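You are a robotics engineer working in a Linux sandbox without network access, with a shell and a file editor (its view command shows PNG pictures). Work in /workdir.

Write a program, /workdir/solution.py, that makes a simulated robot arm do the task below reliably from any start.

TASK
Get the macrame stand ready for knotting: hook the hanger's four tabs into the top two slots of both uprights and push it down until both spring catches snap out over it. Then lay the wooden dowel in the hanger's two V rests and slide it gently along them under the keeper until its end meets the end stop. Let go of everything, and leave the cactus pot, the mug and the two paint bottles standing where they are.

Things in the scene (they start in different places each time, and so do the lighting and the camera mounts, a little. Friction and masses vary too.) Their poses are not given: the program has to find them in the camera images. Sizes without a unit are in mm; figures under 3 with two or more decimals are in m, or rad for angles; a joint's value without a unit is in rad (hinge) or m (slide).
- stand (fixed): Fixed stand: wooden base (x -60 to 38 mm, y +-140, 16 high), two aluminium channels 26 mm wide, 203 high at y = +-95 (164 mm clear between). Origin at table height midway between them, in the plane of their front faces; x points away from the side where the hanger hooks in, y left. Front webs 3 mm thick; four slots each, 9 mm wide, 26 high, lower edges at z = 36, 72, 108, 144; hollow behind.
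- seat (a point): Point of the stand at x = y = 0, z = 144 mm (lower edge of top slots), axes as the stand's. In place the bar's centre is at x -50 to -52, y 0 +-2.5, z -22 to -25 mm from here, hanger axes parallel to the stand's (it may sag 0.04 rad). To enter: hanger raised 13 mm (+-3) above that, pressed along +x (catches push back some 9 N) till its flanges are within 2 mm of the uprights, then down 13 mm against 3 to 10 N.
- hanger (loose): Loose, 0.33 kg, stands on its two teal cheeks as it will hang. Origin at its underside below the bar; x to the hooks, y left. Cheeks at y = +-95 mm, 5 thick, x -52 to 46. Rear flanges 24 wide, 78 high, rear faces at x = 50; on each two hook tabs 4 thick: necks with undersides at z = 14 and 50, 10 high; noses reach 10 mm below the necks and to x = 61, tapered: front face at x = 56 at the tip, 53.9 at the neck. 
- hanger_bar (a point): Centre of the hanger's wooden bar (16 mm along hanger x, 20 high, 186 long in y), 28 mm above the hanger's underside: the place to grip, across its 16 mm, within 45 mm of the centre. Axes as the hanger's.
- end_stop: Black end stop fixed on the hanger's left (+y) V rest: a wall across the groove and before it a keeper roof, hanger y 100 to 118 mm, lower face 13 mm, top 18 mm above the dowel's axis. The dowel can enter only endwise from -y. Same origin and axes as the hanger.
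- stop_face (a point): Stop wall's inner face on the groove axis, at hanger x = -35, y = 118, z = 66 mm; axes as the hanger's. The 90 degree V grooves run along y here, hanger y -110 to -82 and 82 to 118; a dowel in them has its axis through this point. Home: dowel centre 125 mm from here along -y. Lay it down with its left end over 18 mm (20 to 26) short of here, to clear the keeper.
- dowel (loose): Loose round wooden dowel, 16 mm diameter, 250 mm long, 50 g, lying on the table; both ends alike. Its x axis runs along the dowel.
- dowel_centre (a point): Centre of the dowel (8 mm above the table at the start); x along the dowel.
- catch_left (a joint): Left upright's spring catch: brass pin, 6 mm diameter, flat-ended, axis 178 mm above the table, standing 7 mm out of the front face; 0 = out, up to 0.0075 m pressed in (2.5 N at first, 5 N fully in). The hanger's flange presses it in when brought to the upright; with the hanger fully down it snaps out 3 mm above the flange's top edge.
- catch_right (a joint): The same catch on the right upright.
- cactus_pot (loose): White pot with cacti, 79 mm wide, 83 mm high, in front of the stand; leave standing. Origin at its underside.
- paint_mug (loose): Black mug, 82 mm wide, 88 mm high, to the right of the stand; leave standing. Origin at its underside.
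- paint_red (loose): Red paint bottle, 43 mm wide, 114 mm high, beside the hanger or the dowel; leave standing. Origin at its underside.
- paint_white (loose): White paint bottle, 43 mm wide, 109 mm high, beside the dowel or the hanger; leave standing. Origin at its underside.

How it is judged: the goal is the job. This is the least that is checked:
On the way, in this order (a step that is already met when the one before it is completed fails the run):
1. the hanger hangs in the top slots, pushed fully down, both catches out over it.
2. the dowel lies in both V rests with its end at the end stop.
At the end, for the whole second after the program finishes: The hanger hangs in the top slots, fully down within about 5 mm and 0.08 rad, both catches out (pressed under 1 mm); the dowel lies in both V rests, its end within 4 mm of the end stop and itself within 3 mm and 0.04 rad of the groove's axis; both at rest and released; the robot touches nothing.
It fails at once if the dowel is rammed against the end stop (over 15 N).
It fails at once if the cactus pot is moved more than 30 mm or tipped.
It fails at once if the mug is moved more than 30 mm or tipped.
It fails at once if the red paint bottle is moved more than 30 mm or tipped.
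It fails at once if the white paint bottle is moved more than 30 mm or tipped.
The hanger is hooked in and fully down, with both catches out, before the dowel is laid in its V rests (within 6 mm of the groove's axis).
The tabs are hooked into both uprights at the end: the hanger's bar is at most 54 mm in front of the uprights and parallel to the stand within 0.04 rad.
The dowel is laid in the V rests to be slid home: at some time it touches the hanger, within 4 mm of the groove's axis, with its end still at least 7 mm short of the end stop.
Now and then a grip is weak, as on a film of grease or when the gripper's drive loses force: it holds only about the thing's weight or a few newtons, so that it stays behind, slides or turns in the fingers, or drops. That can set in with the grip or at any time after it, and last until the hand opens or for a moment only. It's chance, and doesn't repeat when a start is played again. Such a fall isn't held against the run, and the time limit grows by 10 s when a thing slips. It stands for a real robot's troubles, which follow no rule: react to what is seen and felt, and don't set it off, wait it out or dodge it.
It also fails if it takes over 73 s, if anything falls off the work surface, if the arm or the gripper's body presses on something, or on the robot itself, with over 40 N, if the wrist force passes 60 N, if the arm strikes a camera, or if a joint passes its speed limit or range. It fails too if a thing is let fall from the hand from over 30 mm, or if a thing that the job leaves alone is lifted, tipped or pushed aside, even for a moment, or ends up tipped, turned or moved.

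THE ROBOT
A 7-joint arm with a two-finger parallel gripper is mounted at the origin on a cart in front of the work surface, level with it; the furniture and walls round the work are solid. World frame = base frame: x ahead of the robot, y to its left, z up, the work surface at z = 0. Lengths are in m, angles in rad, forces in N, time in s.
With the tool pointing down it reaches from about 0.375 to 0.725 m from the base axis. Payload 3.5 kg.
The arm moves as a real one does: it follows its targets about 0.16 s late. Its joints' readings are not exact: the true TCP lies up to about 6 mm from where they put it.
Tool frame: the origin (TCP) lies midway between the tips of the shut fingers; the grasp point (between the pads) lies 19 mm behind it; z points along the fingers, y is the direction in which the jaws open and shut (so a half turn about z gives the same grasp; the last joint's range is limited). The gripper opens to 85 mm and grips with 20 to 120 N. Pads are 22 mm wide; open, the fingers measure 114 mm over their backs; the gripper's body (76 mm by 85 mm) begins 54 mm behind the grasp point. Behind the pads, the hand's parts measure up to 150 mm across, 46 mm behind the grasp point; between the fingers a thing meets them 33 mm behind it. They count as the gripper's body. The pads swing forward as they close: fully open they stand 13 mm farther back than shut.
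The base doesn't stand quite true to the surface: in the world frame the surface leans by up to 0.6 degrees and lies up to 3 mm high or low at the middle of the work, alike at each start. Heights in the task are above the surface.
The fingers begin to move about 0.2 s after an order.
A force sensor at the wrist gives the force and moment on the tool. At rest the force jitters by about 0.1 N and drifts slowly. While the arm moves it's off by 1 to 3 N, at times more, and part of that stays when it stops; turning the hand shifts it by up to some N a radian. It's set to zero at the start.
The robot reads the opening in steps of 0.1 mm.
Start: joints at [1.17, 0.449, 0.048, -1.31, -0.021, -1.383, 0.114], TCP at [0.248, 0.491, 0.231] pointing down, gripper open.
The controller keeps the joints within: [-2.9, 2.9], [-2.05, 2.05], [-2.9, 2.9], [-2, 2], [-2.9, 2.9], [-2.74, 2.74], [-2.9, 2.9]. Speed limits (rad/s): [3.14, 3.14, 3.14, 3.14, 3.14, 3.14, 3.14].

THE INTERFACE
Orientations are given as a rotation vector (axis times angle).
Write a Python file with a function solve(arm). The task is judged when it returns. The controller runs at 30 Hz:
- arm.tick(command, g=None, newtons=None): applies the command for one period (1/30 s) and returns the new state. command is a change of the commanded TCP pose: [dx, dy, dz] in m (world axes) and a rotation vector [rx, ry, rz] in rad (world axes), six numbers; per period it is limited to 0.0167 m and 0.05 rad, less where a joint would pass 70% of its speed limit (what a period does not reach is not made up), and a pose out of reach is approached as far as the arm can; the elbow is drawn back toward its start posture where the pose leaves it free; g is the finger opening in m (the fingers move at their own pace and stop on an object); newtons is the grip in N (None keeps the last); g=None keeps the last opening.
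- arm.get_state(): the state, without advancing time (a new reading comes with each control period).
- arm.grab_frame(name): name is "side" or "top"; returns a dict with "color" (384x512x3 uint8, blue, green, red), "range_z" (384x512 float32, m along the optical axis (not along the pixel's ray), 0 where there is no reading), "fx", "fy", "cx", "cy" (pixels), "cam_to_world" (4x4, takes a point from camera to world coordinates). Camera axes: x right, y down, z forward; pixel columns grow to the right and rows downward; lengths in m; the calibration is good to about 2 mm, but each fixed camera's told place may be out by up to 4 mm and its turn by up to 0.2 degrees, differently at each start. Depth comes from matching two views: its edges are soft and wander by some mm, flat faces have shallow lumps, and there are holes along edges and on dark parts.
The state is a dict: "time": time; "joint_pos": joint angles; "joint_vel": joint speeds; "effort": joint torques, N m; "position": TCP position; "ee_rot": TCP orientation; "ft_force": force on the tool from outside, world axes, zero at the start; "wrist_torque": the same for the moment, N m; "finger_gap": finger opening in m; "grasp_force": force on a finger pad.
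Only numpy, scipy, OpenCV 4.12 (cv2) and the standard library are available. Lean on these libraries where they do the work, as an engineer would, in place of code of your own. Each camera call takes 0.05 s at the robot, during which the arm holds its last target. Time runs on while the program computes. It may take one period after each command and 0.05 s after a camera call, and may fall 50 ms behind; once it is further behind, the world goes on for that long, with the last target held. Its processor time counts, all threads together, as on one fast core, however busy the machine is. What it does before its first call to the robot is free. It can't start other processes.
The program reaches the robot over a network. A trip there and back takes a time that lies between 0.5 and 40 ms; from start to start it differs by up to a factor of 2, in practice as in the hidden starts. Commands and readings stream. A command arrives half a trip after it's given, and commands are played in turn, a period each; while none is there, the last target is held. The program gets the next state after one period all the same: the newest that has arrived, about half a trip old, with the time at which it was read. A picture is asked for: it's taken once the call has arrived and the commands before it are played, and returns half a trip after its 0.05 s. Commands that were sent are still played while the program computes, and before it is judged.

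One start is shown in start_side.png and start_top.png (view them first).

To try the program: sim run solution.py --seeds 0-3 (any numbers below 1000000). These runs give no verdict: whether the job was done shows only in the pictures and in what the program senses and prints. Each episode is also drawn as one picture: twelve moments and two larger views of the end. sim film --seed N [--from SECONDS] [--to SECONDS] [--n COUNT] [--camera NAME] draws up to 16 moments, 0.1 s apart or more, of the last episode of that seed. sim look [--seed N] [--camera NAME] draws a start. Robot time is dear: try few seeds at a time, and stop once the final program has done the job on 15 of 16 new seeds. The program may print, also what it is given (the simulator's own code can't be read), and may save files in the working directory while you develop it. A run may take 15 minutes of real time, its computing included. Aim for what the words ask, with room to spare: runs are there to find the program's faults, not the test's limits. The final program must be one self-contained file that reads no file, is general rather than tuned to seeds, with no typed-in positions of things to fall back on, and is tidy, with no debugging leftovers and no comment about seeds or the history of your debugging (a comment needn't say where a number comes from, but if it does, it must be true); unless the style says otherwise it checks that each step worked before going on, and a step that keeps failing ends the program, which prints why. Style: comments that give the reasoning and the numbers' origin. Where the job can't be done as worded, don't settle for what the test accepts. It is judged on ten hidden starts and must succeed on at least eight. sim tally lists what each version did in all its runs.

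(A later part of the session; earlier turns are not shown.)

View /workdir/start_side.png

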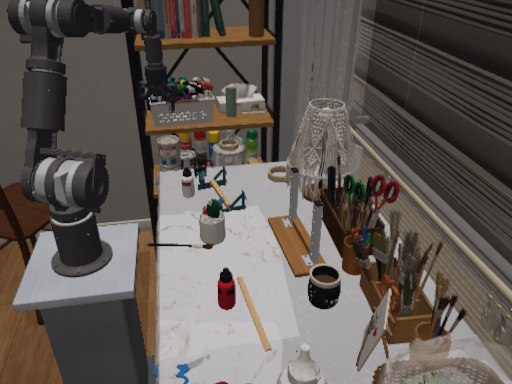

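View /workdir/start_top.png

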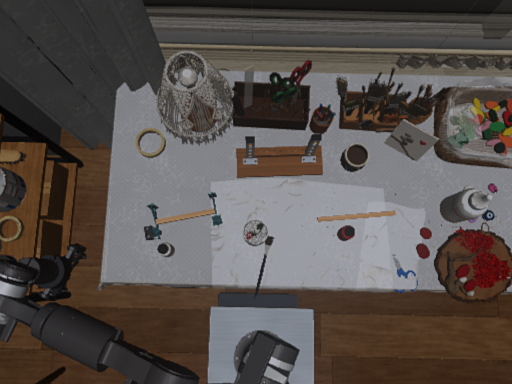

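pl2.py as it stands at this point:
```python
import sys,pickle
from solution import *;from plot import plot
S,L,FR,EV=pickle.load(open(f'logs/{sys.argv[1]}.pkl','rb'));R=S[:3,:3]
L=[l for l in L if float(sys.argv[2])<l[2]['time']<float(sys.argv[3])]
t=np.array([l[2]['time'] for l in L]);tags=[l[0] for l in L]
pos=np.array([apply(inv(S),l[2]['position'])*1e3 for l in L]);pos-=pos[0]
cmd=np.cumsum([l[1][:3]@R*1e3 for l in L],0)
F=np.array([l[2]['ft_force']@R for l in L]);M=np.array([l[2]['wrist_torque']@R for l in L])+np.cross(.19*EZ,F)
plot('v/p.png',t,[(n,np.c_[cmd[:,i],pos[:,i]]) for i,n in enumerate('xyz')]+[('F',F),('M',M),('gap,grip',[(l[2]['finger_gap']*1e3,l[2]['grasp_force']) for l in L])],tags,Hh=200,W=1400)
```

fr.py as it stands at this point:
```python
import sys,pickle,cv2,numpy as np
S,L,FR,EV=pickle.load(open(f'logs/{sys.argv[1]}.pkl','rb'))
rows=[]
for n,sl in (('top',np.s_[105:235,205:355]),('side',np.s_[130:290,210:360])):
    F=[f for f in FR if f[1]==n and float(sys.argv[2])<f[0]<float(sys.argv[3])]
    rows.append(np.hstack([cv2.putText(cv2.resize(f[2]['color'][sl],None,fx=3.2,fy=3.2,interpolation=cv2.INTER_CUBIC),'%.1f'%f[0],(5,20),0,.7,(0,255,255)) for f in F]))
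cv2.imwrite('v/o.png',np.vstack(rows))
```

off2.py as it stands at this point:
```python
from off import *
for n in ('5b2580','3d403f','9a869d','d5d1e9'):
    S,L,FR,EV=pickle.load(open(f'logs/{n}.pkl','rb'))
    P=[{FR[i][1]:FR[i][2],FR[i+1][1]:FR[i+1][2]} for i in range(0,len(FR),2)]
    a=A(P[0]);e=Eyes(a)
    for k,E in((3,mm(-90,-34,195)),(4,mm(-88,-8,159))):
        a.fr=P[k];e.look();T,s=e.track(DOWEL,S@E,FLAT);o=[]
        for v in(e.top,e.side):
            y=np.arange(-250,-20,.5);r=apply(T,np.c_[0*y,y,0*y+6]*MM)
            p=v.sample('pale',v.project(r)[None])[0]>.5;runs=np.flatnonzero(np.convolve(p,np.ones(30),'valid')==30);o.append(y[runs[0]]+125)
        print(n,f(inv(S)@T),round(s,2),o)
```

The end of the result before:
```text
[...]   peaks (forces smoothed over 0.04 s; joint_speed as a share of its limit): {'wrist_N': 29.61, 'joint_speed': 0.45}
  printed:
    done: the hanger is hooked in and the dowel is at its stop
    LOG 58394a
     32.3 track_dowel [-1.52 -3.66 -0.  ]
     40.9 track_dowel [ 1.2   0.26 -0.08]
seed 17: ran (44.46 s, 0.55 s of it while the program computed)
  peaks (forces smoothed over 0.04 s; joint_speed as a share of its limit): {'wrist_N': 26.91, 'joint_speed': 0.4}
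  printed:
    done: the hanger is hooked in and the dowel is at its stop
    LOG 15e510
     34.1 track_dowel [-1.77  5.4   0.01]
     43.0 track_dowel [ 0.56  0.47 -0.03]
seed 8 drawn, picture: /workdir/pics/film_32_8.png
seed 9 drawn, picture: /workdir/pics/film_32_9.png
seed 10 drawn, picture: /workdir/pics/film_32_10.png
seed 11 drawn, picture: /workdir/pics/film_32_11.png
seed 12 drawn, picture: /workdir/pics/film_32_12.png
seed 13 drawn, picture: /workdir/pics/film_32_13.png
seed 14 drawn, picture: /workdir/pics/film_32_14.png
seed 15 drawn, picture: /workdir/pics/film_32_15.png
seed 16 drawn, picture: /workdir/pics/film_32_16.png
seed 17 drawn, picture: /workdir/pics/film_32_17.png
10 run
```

```bash
cd /workdir; sed -n '/^seed 9: /,/^seed 10: /p;/^seed 12: /,/^seed 13: /p;/^seed 15: /,/^seed 16: /p' r.txt | grep -v catch | cut -c1-170| head -90; python3 pl2.py 802cf2 31.5 38; cp v/p.png v/p1.png; python3 pl2.py a4d9b3 25 30; python3 fr.py c19c97 20 55;cp v/o.png v/o1.png
python3 - <<'E'
import pickle,cv2,numpy as np
o=[]
for n in('a4d9b3','c19c97'):
    S,L,FR,EV=pickle.load(open(f'logs/{n}.pkl','rb'))
    o.append(np.hstack([cv2.resize(FR[0][2]['color'][100:300,110:440],None,fx=3,fy=3),cv2.resize(FR[1][2]['color'][150:350,140:370],None,fx=3,fy=3)]))
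cv2.imwrite('v/o.png',np.vstack(o))
E
```

View /workdir/v/p1.png

View /workdir/v/p.png

View /workdir/v/o.png

View /workdir/v/o1.png

```text
seed 9: ran (65.58 s, 0.81 s of it while the program computed)
  peaks (forces smoothed over 0.04 s; joint_speed as a share of its limit): {'wrist_N': 26.7, 'joint_speed': 0.34}
  printed:
    laying in the dowel: it did not come to rest in the grooves
    done: the hanger is hooked in and the dowel is at its stop
    LOG 802cf2
      0.0 locate (([ 449.8, -256.4,    0. ,   -0. ,   -0. ,  413.9]), 0.55)
      0.0 locate (([ 430.4,  292.2,    8. ,   -0. ,    0. , 2975.9]), 0.88)
      9.6 track ('H', ([-71. ,   8.2,  91.8,   7.5, -34.1,   6.5]), ([ 11.5,   8.6,   0.4,   9.5, -31.7,   6.8]), 0.39)
     11.4 touch [-71.74   0.34 103.41]
     14.0 touch [-66.1   14.29 103.8 ]
     21.3 track ('H', ([-50.3,  -3.5,  95.3,   0. , -40. ,   4.1]), ([  0.7,  -3.5,  -2.7,   0. , -40. ,   4.1]), 0.41)
     24.2 track ('H', ([-49.9,   0.2,  95. ,   5.6, -70.6,   3.1]), ([  1.1,   0.2,   1. ,   5.6, -70.6,   3.1]), 0.6)
     24.2 best_grasp [ 0.  0. -6.]
     27.6 touch [-189.56  315.44   -1.84]
     32.1 track ('D', ([-89.2, -38. , 193.9,  -0. ,   0. ,   4.8]), ([-0. , -5.5,  0. , -0. ,  0. ,  3.3]), 0.4)
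     32.1 track_dowel [-0.05 -5.5   0.  ]
     45.9 track ('H', ([-49.6,   0.2,  95.1,   6.1, -78.3,   2.2]), ([  1.4,   0.2,   1.1,   6.1, -78.3,   2.2]), 0.59)
     45.9 track ('D', ([-61.7,  10.2, 158.2,   0. ,   0. , -12.1]), ([ 28. ,  17.4,  -0. ,   0. ,   0. , -14. ]), 0.48)
     45.9 track_dowel None
     45.9 track ('D', ([-61.9,  -2.1, 158.1,  -0. ,   0. , -12.7]), ([ 27.8,  20.1,  -0. ,   0. ,   0. , -14.6]), 0.47)
     45.9 track_dowel None
     45.9 locate (([ 431.8,  264.3,    8. ,    0. ,   -0. , 2977.4]), 0.87)
     45.9 best_grasp [ 0.  0. -6.]
     50.8 touch [-183.89  313.57   -1.42]
     55.3 track ('D', ([-89.7, -37.8, 193.7,  -0. ,   0. ,   3.1]), ([-0.2, -4.9,  0. , -0. ,  0. ,  2.1]), 0.41)
     55.3 track_dowel [-0.19 -5.39 -0.  ]
     64.1 track ('D', ([-87.1,  -8.4, 158.2,  -0. ,   0. ,  -7.6]), ([ 2.5, -1.1,  0. , -0. , -0. , -9.5]), 0.59)
     64.1 track_dowel [ 2.5   0.39 -0.2 ]
seed 10: ran (45.75 s, 0.52 s of it while the program computed)
seed 12: ran (68.61 s, 1.2 s of it while the program computed)
  peaks (forces smoothed over 0.04 s; joint_speed as a share of its limit): {'wrist_N': 28.65, 'joint_speed': 0.29}
  printed:
    laying in the dowel: bumped into something
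    laying in the dowel: bumped into something
    laying in the dowel: bumped into something
    laying in the dowel: bumped into something
    stopped: laying in the dowel failed 4 times
    LOG a4d9b3
      0.0 locate (([ 452.9,  291.2,    0. ,    0. ,   -0. , -385.2]), 0.59)
      0.0 locate (([ 431.5, -293.1,    8. ,    0. ,    0. ,  834.2]), 0.99)
      8.2 track ('H', ([-76.3,  -3.1,  93.6,  -3.2, -39.3,   1.1]), ([  6.3,  -3.2,   3.7,  -2.9, -38.4,   0.5]), 0.41)
     10.2 touch [-65.    11.36  99.95]
     12.8 touch [-59.23  25.67 100.29]
     19.9 track ('H', ([-49.2,  -1.6,  95.6,  -3.3, -55. ,  -4.8]), ([  1.8,  -1.6,  -2.4,  -3.3, -55. ,  -4.8]), 0.4)
     24.0 track ('H', ([-49.4,  -1.3,  95.8,   6.4, -74.2,  -1.8]), ([  1.6,  -1.3,   1.8,   6.4, -74.2,  -1.8]), 0.57)
     24.0 best_grasp [-0.  0. -6.]
     27.8 touch [-148.03 -347.02   -5.5 ]
     32.6 track ('H', ([-49.1,  -1.2,  95.9,   7.7, -73.9,  -2.6]), ([  1.9,  -1.2,   1.9,   7.7, -73.9,  -2.6]), 0.64)
     32.6 track ('D', ([-86.6,  -4.5, 159.1,   0. ,   0. ,  21.8]), ([ 2.3,  4.2,  0. , -0. , -0. , 24.6]), 0.04)
     32.6 track_dowel None
     32.6 track ('D', ([-85.9, -23.6, 159. ,   0. ,   0. ,   9. ]), ([ 3.1,  0. ,  0. , -0. , -0. , 11.8]), 0.02)
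     32.6 track_dowel None
     32.6 locate (([ 431.5, -293.1,    8. ,    0. ,    0. ,  834.1]), 0.99)
     32.6 best_grasp [ 0.  0. -6.]
     39.2 touch [-147.6  -347.45   -5.5 ]
     44.1 track ('H', ([-49.2,  -1.2,  96. ,   8.1, -72.7,  -2.9]), ([  1.8,  -1.2,   2. ,   8.1, -72.7,  -2.9]), 0.64)
     44.1 track ('D', ([-86.2,  -4.6, 159.2,   0. ,   0. ,  17.7]), ([ 2.7,  4. ,  0. , -0. , -0. , 21. ]), 0.03)
     44.1 track_dowel None
     44.1 track ('D', ([-85.8, -23.6, 159.1,   0. ,   0. ,   7. ]), ([ 3.2,  0.1,  0. , -0. , -0. , 10.2]), 0.02)
     44.1 track_dowel None
     44.1 locate (([ 431.5, -293.1,    8. ,    0. ,    0. ,  834. ]), 0.99)
     44.1 best_grasp [ 0.  0. -6.]
     50.6 touch [-147.63 -347.44   -5.49]
     55.5 track ('H', ([-49.2,  -1.2,  96. ,   7.4, -72.9,  -2.9]), ([  1.8,  -1.2,   2. ,   7.4, -72.9,  -2.9]), 0.64)
     55.5 track ('D', ([-86.1,  -4.7, 159.2,   0. ,   0. ,  15.9]), ([ 2.8,  3.9,  0. , -0. ,  0. , 19.1]), 0.03)
     55.5 track_dowel None
     55.5 track ('D', ([-85.9, -23.6, 159.1,   0. ,   0. ,   8.6]), ([ 3.1,  0. ,  0. , -0. , -0. , 11.8]), 0.02)
     55.5 track_dowel None
     55.5 locate (([ 431.4, -293. ,    8. ,    0. ,    0. ,  834.2]), 1.0)
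     55.5 best_grasp [-0.  0. -6.]
     62.1 touch [-147.75 -347.36   -5.49]
     67.0 track ('H', ([-49.2,  -1.3,  96. ,   7.9, -72.5,  -3.1]), ([  1.8,  -1.3,   2. ,   7.9, -72.5,  -3.1]), 0.64)
     67.0 track ('D', ([-86.5,  -4.5, 159.3,   0. ,   0. ,  21.3]), ([ 2.4,  4.2,  0. , -0. ,  0. , 24.7]), 0.03)
     67.0 track_dowel None
     67.0 track ('D', ([-85.8, -23.6, 159.2,   0. ,   0. ,   7.2]), ([ 3.1,  0.1,  0. , -0. ,  0. , 10.5]), 0.02)
     67.0 track_dowel None
     67.0 locate (([ 431.5, -293.1,    8. ,    0. ,    0. ,  834. ]), 0.99)
seed 13: ran (43.41 s, 0.53 s of it while the program computed)
seed 15: stopped at 73.00 s: out of time (73.0 s, 0.67 s of it while the program computed)
  peaks (forces smoothed over 0.04 s; joint_speed as a share of its limit): {'wrist_N': 27.67, 'joint_speed': 0.51}
  printed:
    laying in the dowel: it has turned in the fingers
    laying in the dowel: it has turned in the fingers
    laying in the dowel: it has turned in the fingers
    LOG c19c97
      0.0 locate (([429.1, 266.1,   0. ,   0. ,  -0. , -93.5]), 0.59)
      0.0 locate (([ 422.7, -279.8,    8. ,    0. ,    0. ,  123.9]), 1.0)
      8.2 track ('H', ([-74.4,  -4.2,  95.9,   0.5, -56.9,   2.1]), ([  8.4,  -4.2,   6.1,   0.6, -56.8,   2.3]), 0.37)
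     10.1 touch [-67.31  12.94  97.7 ]
```

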